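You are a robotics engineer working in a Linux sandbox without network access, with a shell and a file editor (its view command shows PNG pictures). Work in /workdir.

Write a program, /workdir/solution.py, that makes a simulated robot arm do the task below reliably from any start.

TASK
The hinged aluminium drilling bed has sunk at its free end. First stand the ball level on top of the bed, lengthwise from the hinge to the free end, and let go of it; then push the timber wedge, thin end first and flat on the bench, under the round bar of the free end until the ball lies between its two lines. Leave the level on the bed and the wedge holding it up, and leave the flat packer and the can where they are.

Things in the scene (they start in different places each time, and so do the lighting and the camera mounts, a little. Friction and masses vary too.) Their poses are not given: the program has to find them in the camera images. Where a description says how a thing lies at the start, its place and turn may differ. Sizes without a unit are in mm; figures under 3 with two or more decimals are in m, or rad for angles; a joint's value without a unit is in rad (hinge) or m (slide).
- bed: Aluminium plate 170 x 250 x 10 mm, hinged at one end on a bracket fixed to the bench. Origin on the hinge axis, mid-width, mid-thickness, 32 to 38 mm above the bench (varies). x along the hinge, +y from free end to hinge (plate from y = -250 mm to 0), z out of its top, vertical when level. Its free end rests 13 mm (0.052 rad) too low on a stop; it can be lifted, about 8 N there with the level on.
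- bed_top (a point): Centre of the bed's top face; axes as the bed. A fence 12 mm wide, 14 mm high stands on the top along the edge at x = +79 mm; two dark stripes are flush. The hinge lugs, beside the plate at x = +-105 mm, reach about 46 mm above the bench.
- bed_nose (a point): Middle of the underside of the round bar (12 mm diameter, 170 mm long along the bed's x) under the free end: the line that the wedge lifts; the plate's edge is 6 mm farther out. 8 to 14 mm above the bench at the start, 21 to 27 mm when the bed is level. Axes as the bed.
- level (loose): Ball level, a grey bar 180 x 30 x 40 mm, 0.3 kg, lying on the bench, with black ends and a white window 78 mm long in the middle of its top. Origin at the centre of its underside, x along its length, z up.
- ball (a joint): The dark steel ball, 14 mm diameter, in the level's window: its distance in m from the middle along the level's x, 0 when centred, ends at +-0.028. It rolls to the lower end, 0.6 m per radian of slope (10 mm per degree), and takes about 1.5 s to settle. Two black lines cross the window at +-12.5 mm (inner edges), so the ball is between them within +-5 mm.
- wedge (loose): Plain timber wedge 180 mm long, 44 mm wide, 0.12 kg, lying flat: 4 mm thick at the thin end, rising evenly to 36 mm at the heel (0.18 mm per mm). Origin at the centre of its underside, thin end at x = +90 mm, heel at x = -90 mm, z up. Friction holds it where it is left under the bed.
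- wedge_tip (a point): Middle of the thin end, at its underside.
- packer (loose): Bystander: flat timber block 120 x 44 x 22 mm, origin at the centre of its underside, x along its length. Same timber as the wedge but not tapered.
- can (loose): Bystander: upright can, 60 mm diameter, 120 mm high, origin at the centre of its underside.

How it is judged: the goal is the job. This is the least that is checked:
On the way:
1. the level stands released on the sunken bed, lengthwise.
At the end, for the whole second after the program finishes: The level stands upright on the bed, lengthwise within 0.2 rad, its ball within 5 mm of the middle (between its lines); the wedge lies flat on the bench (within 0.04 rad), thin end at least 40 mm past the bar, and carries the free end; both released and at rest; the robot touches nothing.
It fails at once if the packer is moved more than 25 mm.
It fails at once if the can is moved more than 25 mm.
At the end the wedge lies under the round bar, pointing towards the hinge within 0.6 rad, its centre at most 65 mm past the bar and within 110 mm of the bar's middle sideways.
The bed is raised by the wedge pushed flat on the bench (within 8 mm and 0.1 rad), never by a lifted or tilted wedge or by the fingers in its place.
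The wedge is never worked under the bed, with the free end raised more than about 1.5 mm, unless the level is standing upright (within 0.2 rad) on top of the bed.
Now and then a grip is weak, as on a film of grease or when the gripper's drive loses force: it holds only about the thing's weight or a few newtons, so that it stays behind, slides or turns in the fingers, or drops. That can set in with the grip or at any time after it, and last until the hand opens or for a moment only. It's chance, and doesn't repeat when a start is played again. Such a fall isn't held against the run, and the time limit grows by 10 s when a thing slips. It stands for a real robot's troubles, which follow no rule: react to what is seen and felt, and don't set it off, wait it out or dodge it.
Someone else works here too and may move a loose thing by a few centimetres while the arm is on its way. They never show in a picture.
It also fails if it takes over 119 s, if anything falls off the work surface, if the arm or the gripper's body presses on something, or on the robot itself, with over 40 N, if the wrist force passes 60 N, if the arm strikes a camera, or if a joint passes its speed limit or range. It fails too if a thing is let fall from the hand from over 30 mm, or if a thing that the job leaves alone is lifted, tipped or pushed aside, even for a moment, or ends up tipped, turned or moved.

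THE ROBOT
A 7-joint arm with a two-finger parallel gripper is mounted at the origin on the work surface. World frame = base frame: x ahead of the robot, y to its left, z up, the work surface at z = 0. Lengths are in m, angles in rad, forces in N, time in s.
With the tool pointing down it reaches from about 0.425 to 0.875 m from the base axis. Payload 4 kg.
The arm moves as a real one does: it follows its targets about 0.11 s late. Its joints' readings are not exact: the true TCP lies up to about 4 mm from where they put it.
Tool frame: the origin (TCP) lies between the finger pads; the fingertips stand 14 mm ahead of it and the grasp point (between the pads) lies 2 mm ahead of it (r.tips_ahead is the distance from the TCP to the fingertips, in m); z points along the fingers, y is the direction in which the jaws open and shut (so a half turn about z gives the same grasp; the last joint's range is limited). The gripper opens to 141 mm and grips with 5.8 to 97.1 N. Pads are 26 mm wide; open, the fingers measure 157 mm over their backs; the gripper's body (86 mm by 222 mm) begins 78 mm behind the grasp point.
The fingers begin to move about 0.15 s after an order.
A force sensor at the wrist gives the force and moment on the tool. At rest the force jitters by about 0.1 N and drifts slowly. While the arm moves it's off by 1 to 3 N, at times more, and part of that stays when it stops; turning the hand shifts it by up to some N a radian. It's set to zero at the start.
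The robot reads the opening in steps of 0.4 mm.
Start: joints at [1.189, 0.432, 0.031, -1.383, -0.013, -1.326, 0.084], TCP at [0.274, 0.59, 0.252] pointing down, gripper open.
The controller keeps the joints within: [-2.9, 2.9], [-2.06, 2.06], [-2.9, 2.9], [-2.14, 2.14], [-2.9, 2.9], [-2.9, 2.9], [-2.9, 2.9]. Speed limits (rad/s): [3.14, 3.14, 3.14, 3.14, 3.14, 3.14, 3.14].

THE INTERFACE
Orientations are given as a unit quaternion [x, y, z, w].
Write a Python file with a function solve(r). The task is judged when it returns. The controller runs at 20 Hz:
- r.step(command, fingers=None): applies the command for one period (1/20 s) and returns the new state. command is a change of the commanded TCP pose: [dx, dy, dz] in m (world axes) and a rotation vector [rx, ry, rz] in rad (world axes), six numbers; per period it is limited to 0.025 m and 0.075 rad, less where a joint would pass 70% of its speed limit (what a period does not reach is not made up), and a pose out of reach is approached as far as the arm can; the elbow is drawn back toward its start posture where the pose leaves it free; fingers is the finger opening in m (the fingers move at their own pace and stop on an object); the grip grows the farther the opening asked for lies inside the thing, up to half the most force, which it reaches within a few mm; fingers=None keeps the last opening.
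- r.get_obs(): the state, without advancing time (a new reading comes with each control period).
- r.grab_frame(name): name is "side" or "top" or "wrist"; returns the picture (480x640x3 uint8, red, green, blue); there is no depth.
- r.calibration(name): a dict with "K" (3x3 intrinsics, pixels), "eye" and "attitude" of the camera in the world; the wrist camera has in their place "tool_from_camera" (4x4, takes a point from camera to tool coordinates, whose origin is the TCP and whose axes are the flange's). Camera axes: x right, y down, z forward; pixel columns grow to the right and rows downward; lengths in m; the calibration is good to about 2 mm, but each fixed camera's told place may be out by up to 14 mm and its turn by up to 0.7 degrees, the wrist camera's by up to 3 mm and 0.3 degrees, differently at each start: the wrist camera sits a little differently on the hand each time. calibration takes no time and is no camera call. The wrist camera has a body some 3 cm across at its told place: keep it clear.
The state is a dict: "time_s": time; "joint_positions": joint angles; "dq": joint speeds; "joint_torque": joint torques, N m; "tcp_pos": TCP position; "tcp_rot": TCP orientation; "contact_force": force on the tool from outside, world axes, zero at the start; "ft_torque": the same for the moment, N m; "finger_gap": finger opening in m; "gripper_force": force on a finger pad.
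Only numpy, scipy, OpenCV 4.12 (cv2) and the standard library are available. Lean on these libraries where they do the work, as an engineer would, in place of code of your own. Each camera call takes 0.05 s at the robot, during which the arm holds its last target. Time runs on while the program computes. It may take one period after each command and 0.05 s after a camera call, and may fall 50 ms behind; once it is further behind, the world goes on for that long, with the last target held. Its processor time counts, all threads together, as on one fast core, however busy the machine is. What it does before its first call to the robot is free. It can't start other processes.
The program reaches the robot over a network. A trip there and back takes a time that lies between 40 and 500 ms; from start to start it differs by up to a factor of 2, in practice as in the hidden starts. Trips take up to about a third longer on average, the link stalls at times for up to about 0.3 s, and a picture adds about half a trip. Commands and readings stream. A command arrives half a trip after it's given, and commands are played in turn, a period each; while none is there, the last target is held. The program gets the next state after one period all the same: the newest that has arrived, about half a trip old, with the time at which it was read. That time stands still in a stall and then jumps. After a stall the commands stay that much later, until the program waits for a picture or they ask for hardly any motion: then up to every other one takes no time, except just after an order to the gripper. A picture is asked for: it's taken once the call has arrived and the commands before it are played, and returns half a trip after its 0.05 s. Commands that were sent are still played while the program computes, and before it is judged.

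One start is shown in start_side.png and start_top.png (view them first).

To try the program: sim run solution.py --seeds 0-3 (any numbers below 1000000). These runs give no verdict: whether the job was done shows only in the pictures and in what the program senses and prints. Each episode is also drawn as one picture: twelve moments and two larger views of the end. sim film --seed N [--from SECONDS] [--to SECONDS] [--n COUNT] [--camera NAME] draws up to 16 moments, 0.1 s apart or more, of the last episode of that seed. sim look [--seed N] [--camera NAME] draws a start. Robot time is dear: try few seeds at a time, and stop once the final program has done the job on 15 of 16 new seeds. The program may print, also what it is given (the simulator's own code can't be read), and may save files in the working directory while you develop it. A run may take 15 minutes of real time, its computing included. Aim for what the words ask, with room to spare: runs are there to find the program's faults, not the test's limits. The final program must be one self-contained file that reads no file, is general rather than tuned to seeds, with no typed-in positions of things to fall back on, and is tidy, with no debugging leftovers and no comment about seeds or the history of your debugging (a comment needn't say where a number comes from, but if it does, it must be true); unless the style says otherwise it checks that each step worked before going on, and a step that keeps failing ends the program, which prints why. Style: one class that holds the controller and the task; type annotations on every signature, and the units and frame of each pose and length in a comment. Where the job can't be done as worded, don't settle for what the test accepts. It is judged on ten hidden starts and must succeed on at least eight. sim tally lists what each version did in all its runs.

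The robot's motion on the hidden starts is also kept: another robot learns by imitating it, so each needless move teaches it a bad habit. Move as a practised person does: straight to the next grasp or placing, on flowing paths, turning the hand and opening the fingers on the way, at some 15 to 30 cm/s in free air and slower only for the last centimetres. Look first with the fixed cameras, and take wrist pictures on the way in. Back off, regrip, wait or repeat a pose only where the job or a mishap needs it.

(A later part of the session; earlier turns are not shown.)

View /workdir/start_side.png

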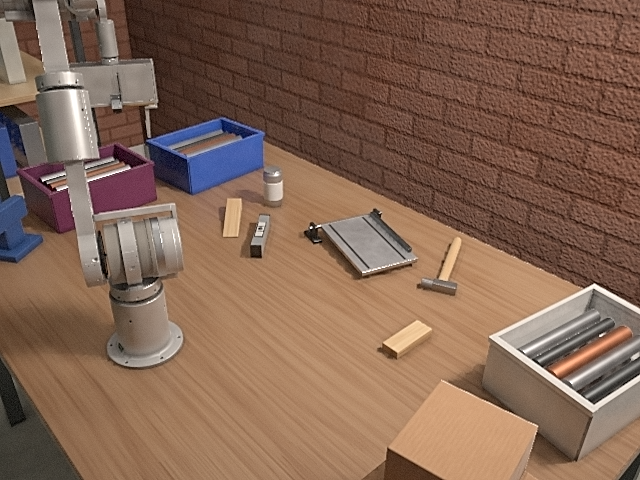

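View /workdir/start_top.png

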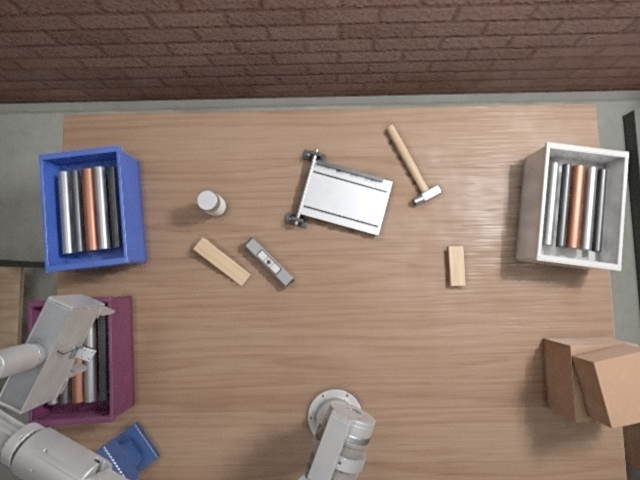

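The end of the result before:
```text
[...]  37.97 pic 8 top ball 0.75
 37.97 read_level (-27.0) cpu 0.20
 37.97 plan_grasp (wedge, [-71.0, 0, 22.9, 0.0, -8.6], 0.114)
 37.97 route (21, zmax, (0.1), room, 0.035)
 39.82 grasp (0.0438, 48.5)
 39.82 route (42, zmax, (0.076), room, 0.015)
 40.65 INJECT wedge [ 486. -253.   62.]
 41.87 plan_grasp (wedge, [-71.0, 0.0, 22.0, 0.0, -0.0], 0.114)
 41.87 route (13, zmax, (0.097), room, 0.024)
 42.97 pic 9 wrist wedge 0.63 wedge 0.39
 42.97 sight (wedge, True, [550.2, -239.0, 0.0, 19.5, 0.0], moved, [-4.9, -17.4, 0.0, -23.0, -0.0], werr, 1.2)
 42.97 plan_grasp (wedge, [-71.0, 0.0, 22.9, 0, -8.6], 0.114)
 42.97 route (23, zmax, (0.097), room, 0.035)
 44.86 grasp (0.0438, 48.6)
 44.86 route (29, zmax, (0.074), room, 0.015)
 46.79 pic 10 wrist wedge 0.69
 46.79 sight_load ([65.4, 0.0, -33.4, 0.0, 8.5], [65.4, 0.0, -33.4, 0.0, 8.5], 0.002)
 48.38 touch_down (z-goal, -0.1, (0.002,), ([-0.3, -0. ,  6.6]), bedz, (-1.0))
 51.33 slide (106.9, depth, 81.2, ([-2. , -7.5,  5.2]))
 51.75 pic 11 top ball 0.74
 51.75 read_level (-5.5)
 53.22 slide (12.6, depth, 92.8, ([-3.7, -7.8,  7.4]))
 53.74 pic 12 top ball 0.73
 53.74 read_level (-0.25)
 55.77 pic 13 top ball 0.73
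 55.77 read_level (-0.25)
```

```bash
cd /workdir && cat > lint.py <<'E'
import ast,re
s=open('solution.py').read();t=ast.parse(s)
for n in ast.walk(t):
    if isinstance(n,ast.FunctionDef):
        if n.returns is None or any(a.annotation is None and a.arg!='self' for a in n.args.args+n.args.kwonlyargs+([n.args.vararg] if n.args.vararg else [])): print('annot',n.name)
        if not ast.get_docstring(n): print('doc',n.name)
        if len(re.findall(r'\b'+n.name+r'\b',s))<2: print('unused',n.name)
        st={x.id for x in ast.walk(n) if isinstance(x,ast.Name) and isinstance(x.ctx,ast.Store)}|{a.arg for a in n.args.args}
        ld={x.id for x in ast.walk(n) if isinstance(x,ast.Name) and isinstance(x.ctx,ast.Load)}
        if st-ld-{'_','self'}: print('unused var',n.name,st-ld-{'_'})
for n in t.body:
    if isinstance(n,ast.Assign):
        for x in ast.walk(n.targets[0]):
            if isinstance(x,ast.Name) and len(re.findall(r'\b'+x.id+r'\b',s))<2: print('unused const',x.id)
for i,l in enumerate(s.split('\n'),1):
    if len(l)>116: print(i,len(l),l.strip()[:70])
print(len(s.split('\n')))
E
python3 lint.py; sed -n '590,860p' solution.py
```

```bash
cd /workdir && sed -n '860,1320p' solution.py
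```

```text
doc __init__
unused __init__
98 120 GOOD_FIT = {"level": 0.42, "fallen level": 0.42, "wedge": 0.36, "packe
730 119 states = np.vstack([start, first + shares * (last - first) + bow * np.
1185 141 speed = (np.linalg.norm(trail[-1]["tcp_pos"] - trail[0]["tcp_pos"]) + 
1291


class BedLeveller:
    """The arm's controller and the task. A step that goes wrong raises RuntimeError."""

    def __init__(self, robot: Any) -> None:
        self.robot = robot
        self.obs: dict[str, Any] = robot.get_obs()
        self.cameras = {name: robot.calibration(name) for name in ("top", "side", "wrist")}
        self.sent = self.hand()  # last commanded hand pose (m, world)
        self.opening = float(self.obs["finger_gap"])  # last commanded finger opening (m)
        self.poses: dict[str, Array] = {}  # things that are not in the hand (m, world)
        self.shapes = {name: top_points(name) for name in SIZE if name != "flange"}  # m, own frames
        self.clutter = np.zeros((0, 3))  # m, world
        self.top_error = np.zeros(3)  # correction to the top camera's told place (m, world)
        self.wrist_error = np.zeros(3)  # correction to the wrist camera's place (m, world)
        self.doubt = TOP_ERROR  # how far the scene may be off until the wrist camera has seen it (m)
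        self.sighted: set[str] = set()  # things that the wrist camera has found
        self.held: Optional[str] = None
        self.in_hand = np.eye(4)  # the held thing's pose (m, hand frame)
        self.weak = False  # whether the grip on the held thing has faltered
        self.from_bench = True  # whether it was taken off the bench, which fixes its height in the hand
        self.give = 0.008  # how far the hand stays behind its target when it pushes the wedge (m)
        self.free_force = np.zeros(3)  # force reading without contact (N, world)
        self.level_placed = False
        self.ball: Optional[float] = None  # last reading, if still true (m towards the hinge)
        self.done = False

    # ------------------------------------------------------------------------------------ motion
    def hand(self) -> Array:
        """The measured hand pose (m, world)."""
        return pose_from_quat(self.obs["tcp_pos"], self.obs["tcp_rot"]) @ HAND_FROM_TOOL

    def send(self, hand: Array) -> None:
        """Command a hand pose (m, world) for one period."""
        turn = Rotation.from_matrix(hand[:3, :3] @ self.sent[:3, :3].T).as_rotvec()
        self.obs = self.robot.step(np.r_[hand[:3, 3] - self.sent[:3, 3], turn], self.opening)
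        self.sent = hand

    def wait(self, seconds: float, until: Callable[[], bool] = lambda: False) -> bool:
        """Hold still for at most seconds; True if the condition came about."""
        for _ in range(round(seconds / PERIOD)):
            self.send(self.sent)
            if until():
                return True
        return False

    def astray(self) -> bool:
        """Whether the hand is farther from its target than a free arm at rest should be."""
        offset = relative(self.sent, self.hand())
        return np.linalg.norm(offset[:3, 3]) > 0.008 or Rotation.from_matrix(offset[:3, :3]).magnitude() > 0.025

    def catch_up(self) -> None:
        """Let the free arm reach its target; motion that the controller has left out is forgotten."""
        if self.astray() and not self.wait(1.0, lambda: not self.astray()):
            self.sent = self.hand()

    def grip_lost(self) -> bool:
        """Whether the fingers have closed past the thing that they should hold."""
        return self.held is not None and self.obs["finger_gap"] < SIZE[self.held][1] - 0.003

    def lose_load(self, stride: Array) -> NoReturn:
        """Note where the load has dropped, and brake from a stride (change of hand state per period)."""
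        name, self.held = self.held, None
        self.poses[name] = self.support_under(self.hand() @ self.in_hand)
        for share in (0.75, 0.5, 0.25):
            self.send(hand_of(state_of(self.sent) + share * stride))
        raise RuntimeError(f"the {name} slipped out of the fingers")

    def follow(self, path: Array, opening: Optional[float] = None, at: int = 0) -> None:
        """Play hand states, ordering a finger opening (m) at index at; stop on a slip or a bump."""
        usual = np.array(self.obs["contact_force"])
        for index, state in enumerate(path):
            if opening is not None and index >= at % len(path):
                self.opening = opening
            stride = state - state_of(self.sent)
            self.send(hand_of(state))
            if self.grip_lost():
                self.lose_load(stride)
            if self.held and not self.weak and self.obs["gripper_force"] < FIRM:
                self.weak = True
                if self.held == "wedge":  # held by its heel it will droop, and must not be dragged along
                    self.pull_over(path, index)
                    raise RuntimeError("the grip on the wedge went weak")
            jolt = self.obs["contact_force"] - usual
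            usual += 0.05 * jolt
            if np.linalg.norm(jolt) > 20:
                self.give_way(jolt)
                raise RuntimeError("the hand met something on its way")

    def pull_over(self, path: Array, index: int) -> None:
        """From index on a path of hand states, go to the nearest one with free bench under the load."""
        lowered = np.array([hand_of(state) for state in path])
        lowered[:, 2, 3] -= (lowered @ self.in_hand)[:, 2, 3]
        free = self.room(self.obstacles(), lowered, SIZE[self.held][1] + 0.026) > 0.008
        free[[0, -1]] = True
        stop = min(np.flatnonzero(free), key=lambda other: abs(other - index - 2))
        way = path[index:stop + 1] if stop > index else path[stop:index + 1][::-1]
        self.follow(flow(np.vstack([way, way[-1]]), CRUISE, blend=4))

    def give_way(self, force: Array) -> None:
        """Draw the target back to where the hand was stopped, and 3 mm along the force (N, world)."""
        back = state_of(self.hand())
        back[:3] += 0.003 * force / np.linalg.norm(force)
        for state in flow(np.array([state_of(self.sent), back]), 0.4, blend=0):
            self.send(hand_of(state))

    def obstacles(self, *ignore: str) -> Array:
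        """Points (m, world) on top of everything on the bench but the named things."""
        return np.vstack([self.clutter] + [apply(pose, self.shapes[name])
                                           for name, pose in self.poses.items() if name not in ignore])

    def room(self, points: Array, hands: Array, opening: float) -> Array:
        """Clearance (m) to points (m, world) of the hand and its load, at hand poses (world)."""
        least = clearance(points, hands, [*BODY_BOXES, *finger_boxes(opening, opening)])
        if self.held:
            loads, box = hands @ self.in_hand, thing_box(self.held)
            if loads[:, 2, 2].min() < 0.9:  # on its end, the box must not reach out sideways
                box[1, 2] = SIZE[self.held][2]
            least = np.minimum(least, clearance(points, loads, [box]))
        return least

    def route(self, goal: Array, rise: float = 0.0, drop: float = 0.0, opening: Optional[float] = None,
              speed: float = CRUISE) -> Array:
        """The quickest clear path of hand states to a hand pose (world).

        It rises by at least rise (m) first, and comes down by at least drop (m) at the end.
        """
        start, end = state_of(self.sent), state_of(goal)
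        points, loose = self.obstacles(), self.obstacles("bed")
        opening = max(self.opening, opening or 0.0)
        margin = MARGIN + self.doubt
        shares = np.linspace(0, 1, 7)[:, None]
        sideways = np.array([start[1] - end[1], end[0] - start[0], 0, 0, 0])
        speeds = np.r_[min(speed, 0.2), np.full(6, speed), min(speed, APPROACH)]
        options = []
        for more_rise, more_drop, bow in product((0, 0.025, 0.055, 0.1), (0, 0.025, 0.055, 0.1),
                                                 (0, -0.08, 0.08, -0.18, 0.18)):
            first = start + (0, 0, rise + more_rise, 0, 0)
            last = end + np.r_[(drop + more_drop) * goal[:3, 2], 0, 0]
            states = np.vstack([start, first + shares * (last - first) + bow * np.sin(np.pi * shares) * sideways, end])
            options.append((leg_times(states, speeds).sum() + 0.3 * abs(bow), states))

        def penalty(states: Array) -> float:
            """Cost of crowding and strain along the eased path through hand states."""
            hands = np.array([hand_of(state) for state in flow(states, speeds)[2::2]])
            cost = 0.5 * crowding(self.room(points, hands, opening), margin).sum() + strain(hands)
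            if self.held:  # a load can droop or drop, so it had better not pass over loose things
                below = thing_box(self.held) - ((0, 0, 0.3), (0, 0, 0))
                cost += 0.15 * (clearance(loose, hands @ self.in_hand, [below]) < 0.01).sum()
            return float(cost)

        return flow(cheapest(options, penalty), speeds)

    def touch_down(self, goal: Array, early: float) -> None:
        """Lower the load to a hand pose (world), feeling for its support from early (m) above it."""
        self.free_force = np.array(self.obs["contact_force"])
        start, end = state_of(self.sent), state_of(goal)
        height, speed, stamp, resisted = start[2], 0.0, None, []
        for tick in range(1, round(6.0 / PERIOD)):
            measured = self.obs["tcp_pos"][2]
            pressing = self.obs["contact_force"][2] - self.free_force[2]
            resisted = resisted + [measured] if pressing > TOUCH else []
            # A load that touches too soon may be tilted, and is pressed for as long as it yields.
            stopped = pressing > PRESS[1] or len(resisted) > 8 and resisted[-9] - measured < 0.0005
            if stopped or resisted and measured < end[2] + 0.003:
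                rest = state_of(self.sent)
                rest[2] = measured - 0.0003
                self.send(hand_of(rest))
                return
            if self.grip_lost():
                self.lose_load(np.zeros(5))
            if measured < end[2] - 0.006:
                return  # a load in a weak grip gives way without pushing back
            speed = min(speed + 0.015, 0.1, np.sqrt(CREEP ** 2 + 0.4 * max(height - end[2] - early - 0.001, 0)))
            if speed > 2 * CREEP or self.obs["time_s"] != stamp:  # no creeping on stale readings
                # The arm is stiff: past the earliest contact, the target stays close to the last reading.
                height = min(height, max(height - PERIOD * speed, min(end[2] + early, measured) - 0.003))
            stamp = self.obs["time_s"]
            state = start + (end - start) * np.sin(np.pi / 2 * min(tick / 10, 1)) ** 2
            self.send(hand_of(np.r_[state[:2], height, state[3:]]))
        raise RuntimeError(f"the {self.held} did not come down on its support")

    def let_go(self) -> None:
        """Open the fingers round the load, which rests on its support."""
        name, width, hand = self.held, SIZE[self.held][1], self.hand()
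        self.poses[name] = self.support_under(hand @ self.in_hand)
        self.held = None
        # A push leaves the arm sprung: its target comes back first, or the hand would jump forward.
        target = state_of(self.sent)
        if np.linalg.norm(hand[:2, 3] - target[:2]) > 0.004:
            self.follow(flow(np.array([target, [*hand[:2, 3], *target[2:]]]), 0.15, blend=2))
        self.opening = width + 0.026
        if not self.wait(2.0, lambda: self.obs["finger_gap"] > width + 0.002):
            raise RuntimeError("the fingers did not open")

    # ----------------------------------------------------------------------------------- looking
    def picture(self, name: str) -> View:
        """A view from the named camera; in the wrist camera's, the hand is blanked out."""
        if name == "wrist":
            self.wait(PERIOD)
        image = self.robot.grab_frame(name)
        self.obs = self.robot.get_obs()
        camera = self.cameras[name]
        if name != "wrist":
            eye = camera["eye"] + (self.top_error if name == "top" else 0)
            return make_view(image, camera["K"], pose_from_quat(eye, camera["attitude"]))
        hand = self.hand()
        self.catch_up()
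        pose = pose_of(self.wrist_error) @ hand @ HAND_FROM_TOOL @ camera["tool_from_camera"]
        view = make_view(image, camera["K"], pose)
        view.seen[BODY_ROW:] = 0
        inner = self.obs["finger_gap"] / 2
        finger = np.vstack([patch(-0.015, 0.015, inner - 0.002, inner + 0.010, -0.016, 1.0),
                            patch(-0.015, 0.015, inner - 0.002, inner + 0.018, 0.070, 1.0)])
        carriage = patch(-0.02, 0.022, inner, inner + 0.06, 0.07, 1.0)
        return without(view, [apply(hand, part * (1, side, 1)) for part in (finger, carriage) for side in (-1, 1)])

    def survey(self) -> None:
        """Find everything with the fixed cameras."""
        top, side = self.picture("top"), self.picture("side")
        fits = {name: search_bench(top, name)[0] for name in ("bed", "level", "can")}
        fits["bed"] = orient_bed(top, fits["bed"][1])
        # Part of the wedge can pass for the packer, so the two are chosen as a pair that lies apart.
        pairs = [pair for pair in product(search_bench(top, "wedge"), search_bench(top, "packer"))
                 if np.linalg.norm(pair[0][1][:3, 3] - pair[1][1][:3, 3]) > 0.05]
        if not pairs:
            raise RuntimeError("the wedge and the packer cannot be told apart")
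        fits["wedge"], fits["packer"] = max(pairs, key=lambda pair: pair[0][0] + pair[1][0])
        for name, (quality, _) in fits.items():
            if quality < GOOD_FIT[name]:
                raise RuntimeError(f"the top camera does not show the {name}")
        self.poses = {name: pose for name, (_, pose) in fits.items()}
        self.poses["wedge"] = orient_wedge(top, side, self.poses["wedge"])
        self.clutter = find_clutter(top, side, self.poses)
        quality, flange = search(top, "flange", [np.eye(4)], grid(0.036, 0.003), 0.003, (0.02, 0.02, 0, 0, 0))[0]
        if quality > GOOD_FIT["flange"]:
            self.shift_scene(-flange[:3, 3])

    def shift_scene(self, shift: Array) -> None:
        """Correct the top camera, and all that it has placed, by a shift (m, world)."""
        self.top_error = self.top_error + shift
        self.clutter = self.clutter + shift
        self.poses = {name: pose_of(shift) @ pose for name, pose in self.poses.items()}

    def on_bed(self, x: float, y: float, yaw: float) -> Array:
        """Pose (world) of a thing that stands on the sunken bed at x, y (m) and yaw (bed frame)."""
        return self.poses["bed"] @ pose_of((x, y, top_height("bed", x)), 0, -BED_SAG) @ pose_of((0, 0, 0), yaw)

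    def support_under(self, pose: Array) -> Array:
        """Pose (world) of a thing that lies on the bench or the bed, straight below a pose (world)."""
        local = relative(self.poses["bed"], pose)
        x, y, z = local[:3, 3]
        over_bed = abs(x) < SIZE["bed"][0] / 2 and abs(y) < SIZE["bed"][1] / 2 and z > 0.015
        return self.on_bed(x, y, yaw_of(local)) if over_bed else pose_of((*pose[:2, 3], 0), yaw_of(pose))

    def sight(self, view: View, name: str, wide: bool = False) -> bool:
        """Update a thing's pose from a wrist view, near where it was or, if wide, all around."""
        if name == "wedge" and self.wedge_in_place():
            view = without(view, [apply(self.poses["bed"], top_outline("bed"))])
        forms = ("level", "fallen level") if name != "wedge" and self.sighted else (name,)
        fits = {form: search_near(view, form, self.poses[name], wide) for form in forms}
        form = max(fits, key=lambda form: fits[form][0])
        quality, pose = fits[form]
        if quality < GOOD_FIT[form] + (0.0 if wide else 0.08):  # from near by the edges are plainer
            return False
        footprint = thing_box(form) - ((0, 0, 0.1), (0, 0, 0))
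        if wide and clearance(apply(self.poses["bed"], self.shapes["bed"]), pose[None], [footprint])[0] > 0:
            # A distant view tells height poorly, and what is clear of the bed can only lie on the bench.
            spot = view.eye + (pose[:3, 3] - view.eye) * view.eye[2] / (view.eye[2] - pose[2, 3])
            pose = refine(view, form, pose_of(spot, yaw_of(pose)), FLAT, 0.008)[1]
```

```text
            pose = refine(view, form, pose_of(spot, yaw_of(pose)), FLAT, 0.008)[1]
        elif abs(pose[2, 3]) < 0.008 and abs(pitch_of(pose)) < 0.06:  # it lies on the bench
            if form == "level":  # whose known height then shows the wrist camera's error
                self.wrist_error[2] -= pose[2, 3]
            pose = pose_of((*pose[:2, 3], 0), yaw_of(pose))
        del self.poses[name]
        self.poses[form] = pose
        if form != name:
            self.level_placed = False
            raise RuntimeError("the level has rolled over")
        return True

    def sight_load(self, view: View) -> float:
        """Update the load's place in the hand from a wrist view.

        Returns how much earlier (m) than that place implies it may meet its support.
        """
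        name, hand = self.held, self.hand()
        load = hand @ self.in_hand
        slides = np.array(list(product(np.linspace(-0.036, 0.036, 25), np.linspace(-0.004, 0.004, 5), [0])))
        quality, pose = search(view, name, [load], slides @ load[:3, :3].T, 0.002, (0.01, 0.005, 0.005, 0.02, 0))[0]
        if not end_shows(view, name, pose):
            quality, pose = refine(view, name, load, (0, 0.005, 0.005, 0.02, 0), 0.004)
        slide, _, lift = relative(load, pose)[:3, 3]
        if quality < 0.7 * GOOD_FIT[name]:  # little of a wedge shows with its heel towards the camera
            return 0.004 if name == "wedge" and self.from_bench else HOVER[name]
        if abs(lift) > 0.007:  # it has sunk or turned in the jaws
            return min(abs(lift) + 0.005, HOVER[name])
        # The level is placed by what this camera sees of it and the bed, the wedge at the height it came from.
        self.in_hand = self.in_hand @ pose_of((slide, 0, lift if name == "level" else 0))
        return 0.003 + 0.004 * self.weak if name == "level" else 0.002 + max(-lift - 0.001, 0)

    def read_level(self, camera: str) -> Optional[float]:
        """The ball's offset towards the hinge (m), if the camera shows the level lying as it should."""
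        view = self.picture(camera)
        if camera == "wrist" and not self.sight(view, "level"):
            return None
        level = self.poses["level"]
        level = level if relative(self.poses["bed"], level)[0, 0] > 0 else level @ HALF_TURN
        for reach in (0.012, 0.048):
            likeness, pose, ball = find_ball(view, level, reach)
            if likeness > 0.55 and self.lengthwise_on_bed(pose):
                self.poses["level"] = pose
                return ball
        return None

    def lengthwise_on_bed(self, level: Array) -> bool:
        """Whether a level at this pose (world) stands on the bed's plate, along it."""
        local = relative(self.poses["bed"], level)
        x, y, z = local[:3, 3]
        return (abs(x) < 0.04 and abs(y) < 0.05 and abs(z - top_height("bed", x)) < 0.015
                and abs(local[1, 0]) < 0.1 and abs(local[2, 0]) < 0.1)

    def wedge_depth(self, wedge: Array) -> float:
        """How far (m) the tip of a wedge at this pose (world) is past the bar, along the wedge."""
        local = relative(self.poses["bed"], wedge)
        return float((local[0, 3] - BAR_X + 0.022 * abs(local[1, 0])) / local[0, 0] + 0.09)

    def wedge_in_place(self) -> bool:
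        """Whether the wedge lies on the bench with its tip at or under the bar, towards the hinge."""
        wedge = self.poses["wedge"]
        local = relative(self.poses["bed"], wedge)
        if local[0, 0] < np.cos(0.52) or wedge[2, 3] > 0.008:
            return False
        depth = self.wedge_depth(wedge)
        return -0.04 < depth < 0.16 and abs(local[1, 3] + (0.09 - depth) * local[1, 0]) < 0.075

    # ---------------------------------------------------------------------------------- planning
    def plan_lane(self) -> tuple[Array, Array]:
        """Poses (world) of the wedge before the push and at its deepest, clear of the other things."""
        points = self.obstacles("bed", "level", "wedge")
        options = []
        for y, yaw, gap in product(np.linspace(-0.06, 0.06, 9), np.linspace(-0.42, 0.42, 13), (0.02, 0.014)):
            crossing = self.poses["bed"] @ pose_of((BAR_X, y, -self.poses["bed"][2, 3]), yaw)
            back = gap / np.cos(yaw) + 0.022 * abs(np.tan(yaw))
            lane = np.array([crossing @ pose_of((depth - 0.09, 0, 0)) for depth in (-back, 0.05, FULL_DEPTH)])
            options.append((4 * abs(y) + 1.5 * abs(yaw) + 50 * (0.02 - gap), lane))

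        def penalty(lane: Array) -> float:
            """Cost of crowding and strain with the wedge at these poses (world), held by its heel."""
            hands = lane @ pose_of((-0.07, 0, 0.022))
            room = min(clearance(points, lane, [thing_box("wedge")]).min(),
                       clearance(points, hands, [*BODY_BOXES, *finger_boxes(0.044, 0.07)]).min())
            return float(crowding(room, 0.025)) + strain(hands)

        lane = cheapest(options, penalty)
        return lane[0], lane[-1]

    def hindrance(self, hand: Array, points: Array) -> float:
        """Cost of ending the push at a hand pose (world): points (m, world) in the way, the ball hidden."""
        room = clearance(points, hand[None], [*BODY_BOXES, *finger_boxes(0.044, 0.044)])[0]
        window = self.poses["level"][:3, 3] + (0, 0, 0.04) - 0.046 * self.poses["bed"][:3, 0]
        ray = self.cameras["top"]["eye"] - window
        wrist = hand[:3, 3] + TCP_TO_WRIST * hand[:3, 2] - window
        passing = np.linalg.norm(np.cross(wrist, ray)) / np.linalg.norm(ray)
        return float(crowding(room, 0.008)) + (max(WRIST_RADIUS - passing, 0) / 0.015) ** 2

    def plan_grasp(self, name: str, ends: Sequence[Array]) -> tuple[Array, float, bool]:
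        """Hand pose (world) and opening (m) to take a thing to one of the poses ends (world), and if it will do."""
        thing, width = self.poses[name], SIZE[name][1]
        points = self.obstacles(name)
        height = 0.026 if name == "level" else 0.022  # of the TCP (m, thing's frame)
        if name == "wedge":  # the heel has to stay clear of the bed; a hold farther forward means a second grip
            places = [(4 * (x + 0.071), x) for x in (-0.071, -0.062, -0.04, -0.02, 0.0)]
        else:
            places = [(5 * abs(x), x) for x in np.linspace(-0.06, 0.06, 7)]
        options = []
        for (cost, x), lean, way in product(places, GRIP_LEAN * np.linspace(-1, 1, 9), (np.eye(4), HALF_TURN)):
            grip = pose_of((x, 0, height + 0.006 * abs(lean)), 0, lean) @ way  # thing's frame
            hand = thing @ grip
            onward, end = min(((effort(hand, end @ grip), end @ grip) for end in ends), key=lambda pair: pair[0])
            cost += abs(lean) + effort(self.sent, hand) + onward
            options += [(cost + 4 * (0.07 - spare), (hand, width + spare, end))
                        for spare in (0.07, 0.05, 0.034, 0.02)]

        def room(hand: Array, opening: float) -> float:
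            """Clearance (m) on the last stretch down to a hand pose (world) at an opening (m)."""
            hands = np.array([hand @ pose_of((0, 0, back)) for back in (0, 0.05)])
            return float(clearance(points, hands, [*BODY_BOXES, *finger_boxes(width, opening)]).min())

        def penalty(option: tuple[Array, float, Array]) -> float:
            """Cost of a grasp: hand pose, opening (m) and hand pose at the end (world)."""
            hand, opening, end = option
            hindrance = min(self.hindrance(end, points), REGRIP) if name == "wedge" else 0.0
            return float(crowding(room(hand, opening))) + strain(np.array([hand, end])) + hindrance

        hand, opening, end = cheapest(options, penalty)
        return hand, opening, room(hand, opening) > 0.002 and strain(np.array([hand, end])) < BARRED

    def plan_stand(self) -> Array:
        """A pose (world) that has the fallen level on one end, with room for the holds before and after."""
        fallen, points = self.poses["fallen level"], self.obstacles("fallen level")
        options = []
        for shift in grid(0.3, 0.07):
            spot = fallen[:3, 3] * (1, 1, 0) + shift
            free = np.linalg.norm(points[:, :2] - spot[:2], axis=1).min() - 0.03
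            if spot[0] > 0.25 and 0.45 < np.linalg.norm(spot) < 0.72 and free > 0.03:
                cost = np.linalg.norm(shift) / CRUISE + 0.1 * crowding(free, 0.08)
                options += [(cost, pose_of(spot + (0, 0, 0.09), yaw, pitch))
                            for yaw, pitch in product(np.arange(12) * np.pi / 6, (-np.pi / 2, np.pi / 2))]

        def swing(start: Array, end: Array) -> float:
            """Cost of going between two hand poses (world) and of backing off at the end."""
            hands = [hand_of(state) for state in np.linspace(state_of(start), state_of(end), 5)]
            return 0.3 * effort(start, end) + 3 * strain(np.array([*hands, end @ pose_of((0, 0, 0.17))]))

        def penalty(stand: Array) -> float:
            """Cost of the two holds, leaning towards the upper end, for a standing pose (world)."""
            grips = turned(pose_of((0, 0, 0.027), 0, stand[2, 0] * GRIP_LEAN), (0, np.pi))
            cost, first = min(((swing(fallen @ grip, stand @ grip), stand @ grip) for grip in grips),
                              key=lambda pair: pair[0])
            if cost > BARRED:
                return cost
            seconds = [stand @ LEVEL_IN_FALLEN @ grip for grip in grips]
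            room = self.room(points, np.array([fallen @ grips[0], first, seconds[0]]), 0.07).min()
            return cost + min(swing(first, second) for second in seconds) + float(crowding(room))

        if not options:
            raise RuntimeError("there is no room to stand the level on its end")
        return cheapest(options, penalty)

    def look_from(self, name: str, grasp: Array, opening: float, back: float) -> View:
        """Go to at least back (m) short of a grasp (hand pose, world) and take a wrist picture."""
        centre = relative(grasp, self.poses[name])[0, 3]
        ahead = np.clip(centre - 0.046, -0.045, 0.045)  # the camera sits ahead of the fingers
        points = self.obstacles(name)
        margin = MARGIN + self.doubt
        goal = cheapest([(10 * more, grasp @ pose_of((ahead, 0, back + more))) for more in (0, 0.025, 0.05, 0.08)],
                        lambda hand: float(crowding(self.room(points, hand[None], opening)[0], margin)))
        self.leave_for(goal, opening)
        return self.picture("wrist")

    def leave_for(self, goal: Array, opening: float) -> None:
        """Take the empty hand to a hand pose (world), setting the opening (m) once it is up."""
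        start = self.sent[2, 3]
        low = self.room(self.obstacles(), self.sent[None], 0.0)[0] < 0.01 or start < 0.06
        path = self.route(goal, rise=0.05 * low, opening=opening)
        self.follow(path, opening, at=int(np.argmax(path[:, 2] > start + 0.035)) if low else 0)

    # -------------------------------------------------------------------------------------- task
    def approach(self, name: str, ends: Sequence[Array]) -> None:
        """Bring the open hand over a thing bound for one of the poses ends (world), and sight it."""
        grasp, opening, _ = self.plan_grasp(name, ends)
        view = self.look_from(name, grasp, opening, 0.075)
        expected = self.poses[name]
        if not self.sight(view, name):
            view = self.look_from(name, grasp, opening, 0.2)
            if not self.sight(view, name, wide=True):
                quality, pose = search_bench(self.picture("top"), name)[0]
                if quality > GOOD_FIT[name] + 0.2:
                    self.poses[name] = pose
                raise RuntimeError(f"the wrist camera does not show the {name}")
        if name not in self.sighted:
            self.sighted.add(name)
            self.share_offset(name, expected)
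        can = self.poses["can"]
        if share_in_view(view, edge_model("can", 0.01), can) > 0.6:
            quality, can = search(view, "can", [can], grid(0.04, 0.004), 0.004, keep=1)[0]
            if quality > GOOD_FIT["can"]:
                self.poses["can"] = can

    def share_offset(self, name: str, expected: Array) -> None:
        """Learn from a thing's offset, in its first wrist view, from the top camera's pose (world)."""
        seen = self.poses[name]
        offset = (seen - expected)[:3, 3] * (1, 1, 0)
        # A small offset is the top camera's error, which the neighbours share; a large one is a move.
        shift = offset * np.interp(np.linalg.norm(offset), (TOP_ERROR - 0.003, TOP_ERROR + 0.003), (1, 0))
        if name == "level":
            self.shift_scene(shift)
            self.poses[name] = seen
            self.doubt = min(self.doubt, np.linalg.norm(offset - shift) / 3)
        else:  # the bed has been seen from near by and stays where it is
            self.clutter[np.linalg.norm(self.clutter - seen[:3, 3], axis=1) < 0.3] += shift

    def grasp(self, name: str, ends: Sequence[Array]) -> None:
        """Take hold of a thing that has been sighted and is bound for one of the poses ends (world)."""
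        hand, opening, feasible = self.plan_grasp(name, ends)
        if not feasible:
            raise RuntimeError(f"the hand cannot get at the {name}")
        width = SIZE[name][1]
        from_above = self.sent[2, 3] > hand[2, 3] + 0.03
        if from_above:
            self.opening = opening
        self.follow(self.route(hand, drop=0.04 * from_above, speed=APPROACH), width - 0.006, at=-5)
        self.free_force = np.array(self.obs["contact_force"])
        firm = self.wait(1.4, lambda: self.obs["gripper_force"] > FIRM or self.obs["finger_gap"] < width - 0.004)
        if not firm or abs(self.obs["finger_gap"] - width) > 0.003:
            self.opening = width + 0.026
            self.wait(0.4)
            raise RuntimeError(f"the fingers got no firm hold of the {name}")
        thing = self.poses.pop(name)
        local = relative(self.hand(), thing)  # the jaws have centred and squared it
        self.in_hand = pose_of((local[0, 3], 0, local[2, 3]), 0 if local[0, 0] > 0 else np.pi, pitch_of(local))
        self.held, self.weak, self.from_bench = name, False, abs(thing[2, 3]) < 0.001

    def hand_for(self, thing: Array) -> Array:
        """The hand pose (world) that puts the load at a pose (world)."""
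        return thing @ np.linalg.inv(self.in_hand)

    def level_spots(self) -> list[Array]:
        """The level's two possible poses on the bed (world), end for end."""
        return [self.on_bed(0.0, 0.005, yaw) for yaw in (0, np.pi)]

    def upend_level(self) -> None:
        """Stand the fallen level on one end, from where a second hold can lay it down upright."""
        points = self.obstacles()
        looks = [side @ pose_of((0, 0, 0.015), way * np.pi / 2, way * 0.5) @ pose_of((-0.046, 0, 0.12))
                 for side in turned(self.poses["fallen level"], (0, np.pi)) for way in (-1, 1)]
        self.leave_for(min(looks, key=lambda hand: effort(self.sent, hand) + strain(hand[None])
                           + crowding(self.room(points, hand[None], self.opening)[0])), self.opening)
        view = self.picture("wrist")
        if not self.sight(view, "fallen level"):
            self.approach("fallen level", [self.poses["fallen level"]])
            return
        near, far = sorted(turned(self.poses["fallen level"], (0, np.pi)), key=lambda side: -side[:3, 1] @ view.eye)
        self.poses["fallen level"] = near if find_ball(view, near @ LEVEL_IN_FALLEN, 0.012)[0] > 0.45 else far
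        stand = self.plan_stand()
        self.grasp("fallen level", [stand])
        self.follow(self.route(pose_of((0, 0, HOVER["level"])) @ self.hand_for(stand), rise=0.09))
        self.catch_up()
        self.touch_down(self.hand_for(stand), 0.005)
        self.let_go()
        del self.poses["fallen level"]
        self.poses["level"] = stand @ LEVEL_IN_FALLEN
        self.withdraw(0.17)

    def place_level(self) -> None:
        """Stand the level lengthwise on the bed and let go of it."""
        self.approach("level", self.level_spots())
        if not self.lengthwise_on_bed(self.poses["level"]):
            self.grasp("level", self.level_spots())
            hands = [self.hand_for(spot) for spot in self.level_spots()]
            way = int(np.argmin([effort(self.sent, hand) + strain(hand[None]) for hand in hands]))
            onward = pose_of(0.008 * hands[way][:3, 0] * (1, 1, 0))  # brings the bed's end into view
            self.follow(self.route(pose_of((0, 0, HOVER["level"])) @ onward @ hands[way], rise=0.03))

            view = self.picture("wrist")
            early = self.sight_load(view)
            view = without(view, [apply(self.hand() @ self.in_hand, corners("level"))])
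            quality, bed = search(view, "bed", [self.poses["bed"]], grid(0.033, 0.003), 0.003,
                                  (0.005, 0.01, 0.005, 0.03, 0), keep=2)[0]
            if quality < GOOD_FIT["bed"]:
                raise RuntimeError("the wrist camera does not show the bed")
            if not end_shows(view, "bed", bed):
                bed = bed @ pose_of((relative(bed, self.poses["bed"])[0, 3], 0, 0))
            self.shift_scene((bed - self.poses["bed"])[:3, 3] * (1, 1, 0))
            self.poses["bed"], self.doubt = bed, 0.0

            self.touch_down(onward @ self.hand_for(self.level_spots()[way]), early)
            self.let_go()
        self.level_placed = True

    def bring_wedge(self, start: Array) -> None:
        """Carry the held wedge to a pose on the bench (world) and set it down there."""
        self.follow(self.route(pose_of((0, 0, HOVER["wedge"])) @ self.hand_for(start), rise=0.03))
        early = self.sight_load(self.picture("wrist"))
        self.touch_down(self.hand_for(start), early)

    def slide(self, distance: float) -> None:
        """Slide the held wedge along its length by distance (m), on the bench, and let all come to rest.

        The arm yields sideways under the push, so the target runs on by as much as the arm gives.
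        """
        start, target = self.hand(), state_of(self.sent)
        along = np.sign(distance) * (start @ self.in_hand)[:3, 0] * (1, 1, 0)
        along /= np.linalg.norm(along)
        travels = np.arange(0, abs(distance), 0.001)
        hands = np.array([pose_of(travel * along) @ start for travel in travels])
        room = clearance(self.obstacles(), hands, [*BODY_BOXES, *finger_boxes(0.044, 0.044)])
        travel = travels[np.logical_and.accumulate(room >= min(0.006, room[0]))][-1]
        lead = (target[:3] - start[:3, 3]) @ along
        travel += max((self.give if distance > 0 else 0.004) - lead, 0)
        path = flow(np.array([target, target + np.r_[travel * along, 0, 0]]), PUSH, blend=8)
        height, trail, calm = target[2], [], 0
        for tick in range(len(path) + round(4.0 / PERIOD)):
            force = self.obs["contact_force"] - self.free_force
            if np.linalg.norm(force) > 42:
                raise RuntimeError("the wedge has jammed")
            if self.obs["gripper_force"] < FIRM:
                raise RuntimeError("the grip on the wedge went weak")
            height += 7e-6 * (force[2] - np.clip(force[2], *PRESS))
            height = np.clip(height, target[2] - 0.003, target[2] + 0.003)
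            state = path[min(tick, len(path) - 1)]
            self.send(hand_of(np.r_[state[:2], height, state[3:]]))
            trail = trail[-4:] + [self.obs]
            speed = (np.linalg.norm(trail[-1]["tcp_pos"] - trail[0]["tcp_pos"]) + 1e-4) / max(trail[-1]["time_s"] - trail[0]["time_s"], 1e-3)
            calm = calm + 1 if tick > len(path) + 4 and speed < 0.008 else 0
            if calm * PERIOD > SETTLE:
                break
        if distance > 0:
            self.give = float((self.sent[:3, 3] - self.obs["tcp_pos"]) @ along)

    def push_wedge(self) -> None:
        """Push the held wedge until the ball is centred, or can no longer be seen."""
        for _ in range(5):
            before, self.ball = self.ball, None
            first = FIRST_DEPTH - self.wedge_depth(self.hand() @ self.in_hand)
            self.slide(first if before < -BALL_END and first > 0.01 else -before * PUSH_PER_BALL)
            self.ball = self.read_level("top")
            if self.ball is None or abs(self.ball) < BALL_AIM:
                return
            short = FIRST_DEPTH - self.wedge_depth(self.hand() @ self.in_hand) > 0.01
            if not short and (self.ball < -BALL_END or abs(self.ball - before) < 0.15 * abs(before)):
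                depth = FULL_DEPTH - 0.018 + self.ball * PUSH_PER_BALL  # as the ball tells it (m)
                self.in_hand = self.in_hand @ pose_of((depth - self.wedge_depth(self.hand() @ self.in_hand), 0, 0))
                raise RuntimeError("the wedge does not follow the fingers")
        raise RuntimeError("the ball does not come to the middle")

    def visit_ball(self) -> None:
        """Read the ball with the wrist camera, for when the top camera cannot."""
        above = [way @ pose_of((-0.046, 0, 0.11)) for way in turned(self.poses["level"], (0, np.pi))]
        self.leave_for(min(above, key=lambda hand: effort(self.sent, hand) + strain(hand[None])), self.opening)
        self.ball = self.read_level("wrist")
        if self.ball is None:
            self.level_placed = False
            raise RuntimeError("the level is not standing lengthwise on the bed")

    def wedge_bed(self) -> None:
        """Drive the wedge under the bed until the ball is centred, and let go of it."""
        start, deepest = self.plan_lane()
        self.approach("wedge", [self.poses["wedge"] if self.wedge_in_place() else deepest])
        if self.ball is None:
            self.ball = self.read_level("top")
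        if self.ball is None:
            self.visit_ball()
            return
        if not self.wedge_in_place():
            self.grasp("wedge", [deepest])
            self.bring_wedge(start)
            if self.hindrance(self.hand_for(deepest), self.obstacles()) > REGRIP:
                self.let_go()  # that hold was forced by where the wedge lay, and will not do for the push
        if self.held or abs(self.ball) > BALL_LIMIT:
            if not self.held:
                wedge = self.poses["wedge"]
                stroke = FULL_DEPTH - self.wedge_depth(wedge)
                if self.ball > -BALL_END:
                    stroke = min(stroke, -self.ball * PUSH_PER_BALL)
                self.grasp("wedge", [wedge @ pose_of((stroke, 0, 0))])
            self.push_wedge()
            self.let_go()
            self.withdraw(0.07)
            self.ball = self.read_level("top")
            if self.ball is None:
                self.visit_ball()
        if abs(self.ball) > BALL_LIMIT:
            raise RuntimeError(f"the ball rests {1000 * self.ball:.0f} mm off the middle")
        self.done = True

    def withdraw(self, distance: float) -> None:
        """Draw the open hand back along the fingers by distance (m), clear of what it has let go."""
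        self.follow(flow(np.array([state_of(self.sent), state_of(self.sent @ pose_of((0, 0, distance)))]), 0.2))

    def free_hand(self) -> None:
        """After a mishap, set what the hand still holds straight down."""
        load = self.hand() @ self.in_hand
        height = apply(load, corners(self.held))[:, 2].min() - self.support_under(load)[2, 3]
        if height > 0.006 and not self.grip_lost():
            goal = pose_of((0, 0, -height)) @ self.hand()
            self.catch_up()
            self.touch_down(goal, min(height, 0.015))
        self.let_go()

    def next_step(self) -> Callable[[], None]:
        """The step that the state of the job calls for."""
        if self.held:
            return self.free_hand
        if not self.poses:
            return self.survey
        if "fallen level" in self.poses:
            return self.upend_level
        return self.wedge_bed if self.level_placed else self.place_level

    def run(self) -> None:
        """Do the job, trying each step again after a mishap, up to a limit."""
        failures: dict[str, int] = {}
        while not self.done:
            step = self.next_step()
            try:
                step()
            except RuntimeError as trouble:
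                failures[step.__name__] = failures.get(step.__name__, 0) + 1
                print(f"{self.obs['time_s']:.1f} s, {step.__name__}: {trouble}")
                if failures[step.__name__] >= TRIES or self.obs["time_s"] > LAST_TRY:
                    print(f"Giving up: {step.__name__} keeps failing, last because {trouble}.")
                    return
        print(f"Done after {self.obs['time_s']:.1f} s: the ball lies between its lines.")


def solve(r: Any) -> None:
    """Entry point; r is the robot's interface."""
    BedLeveller(r).run()
```

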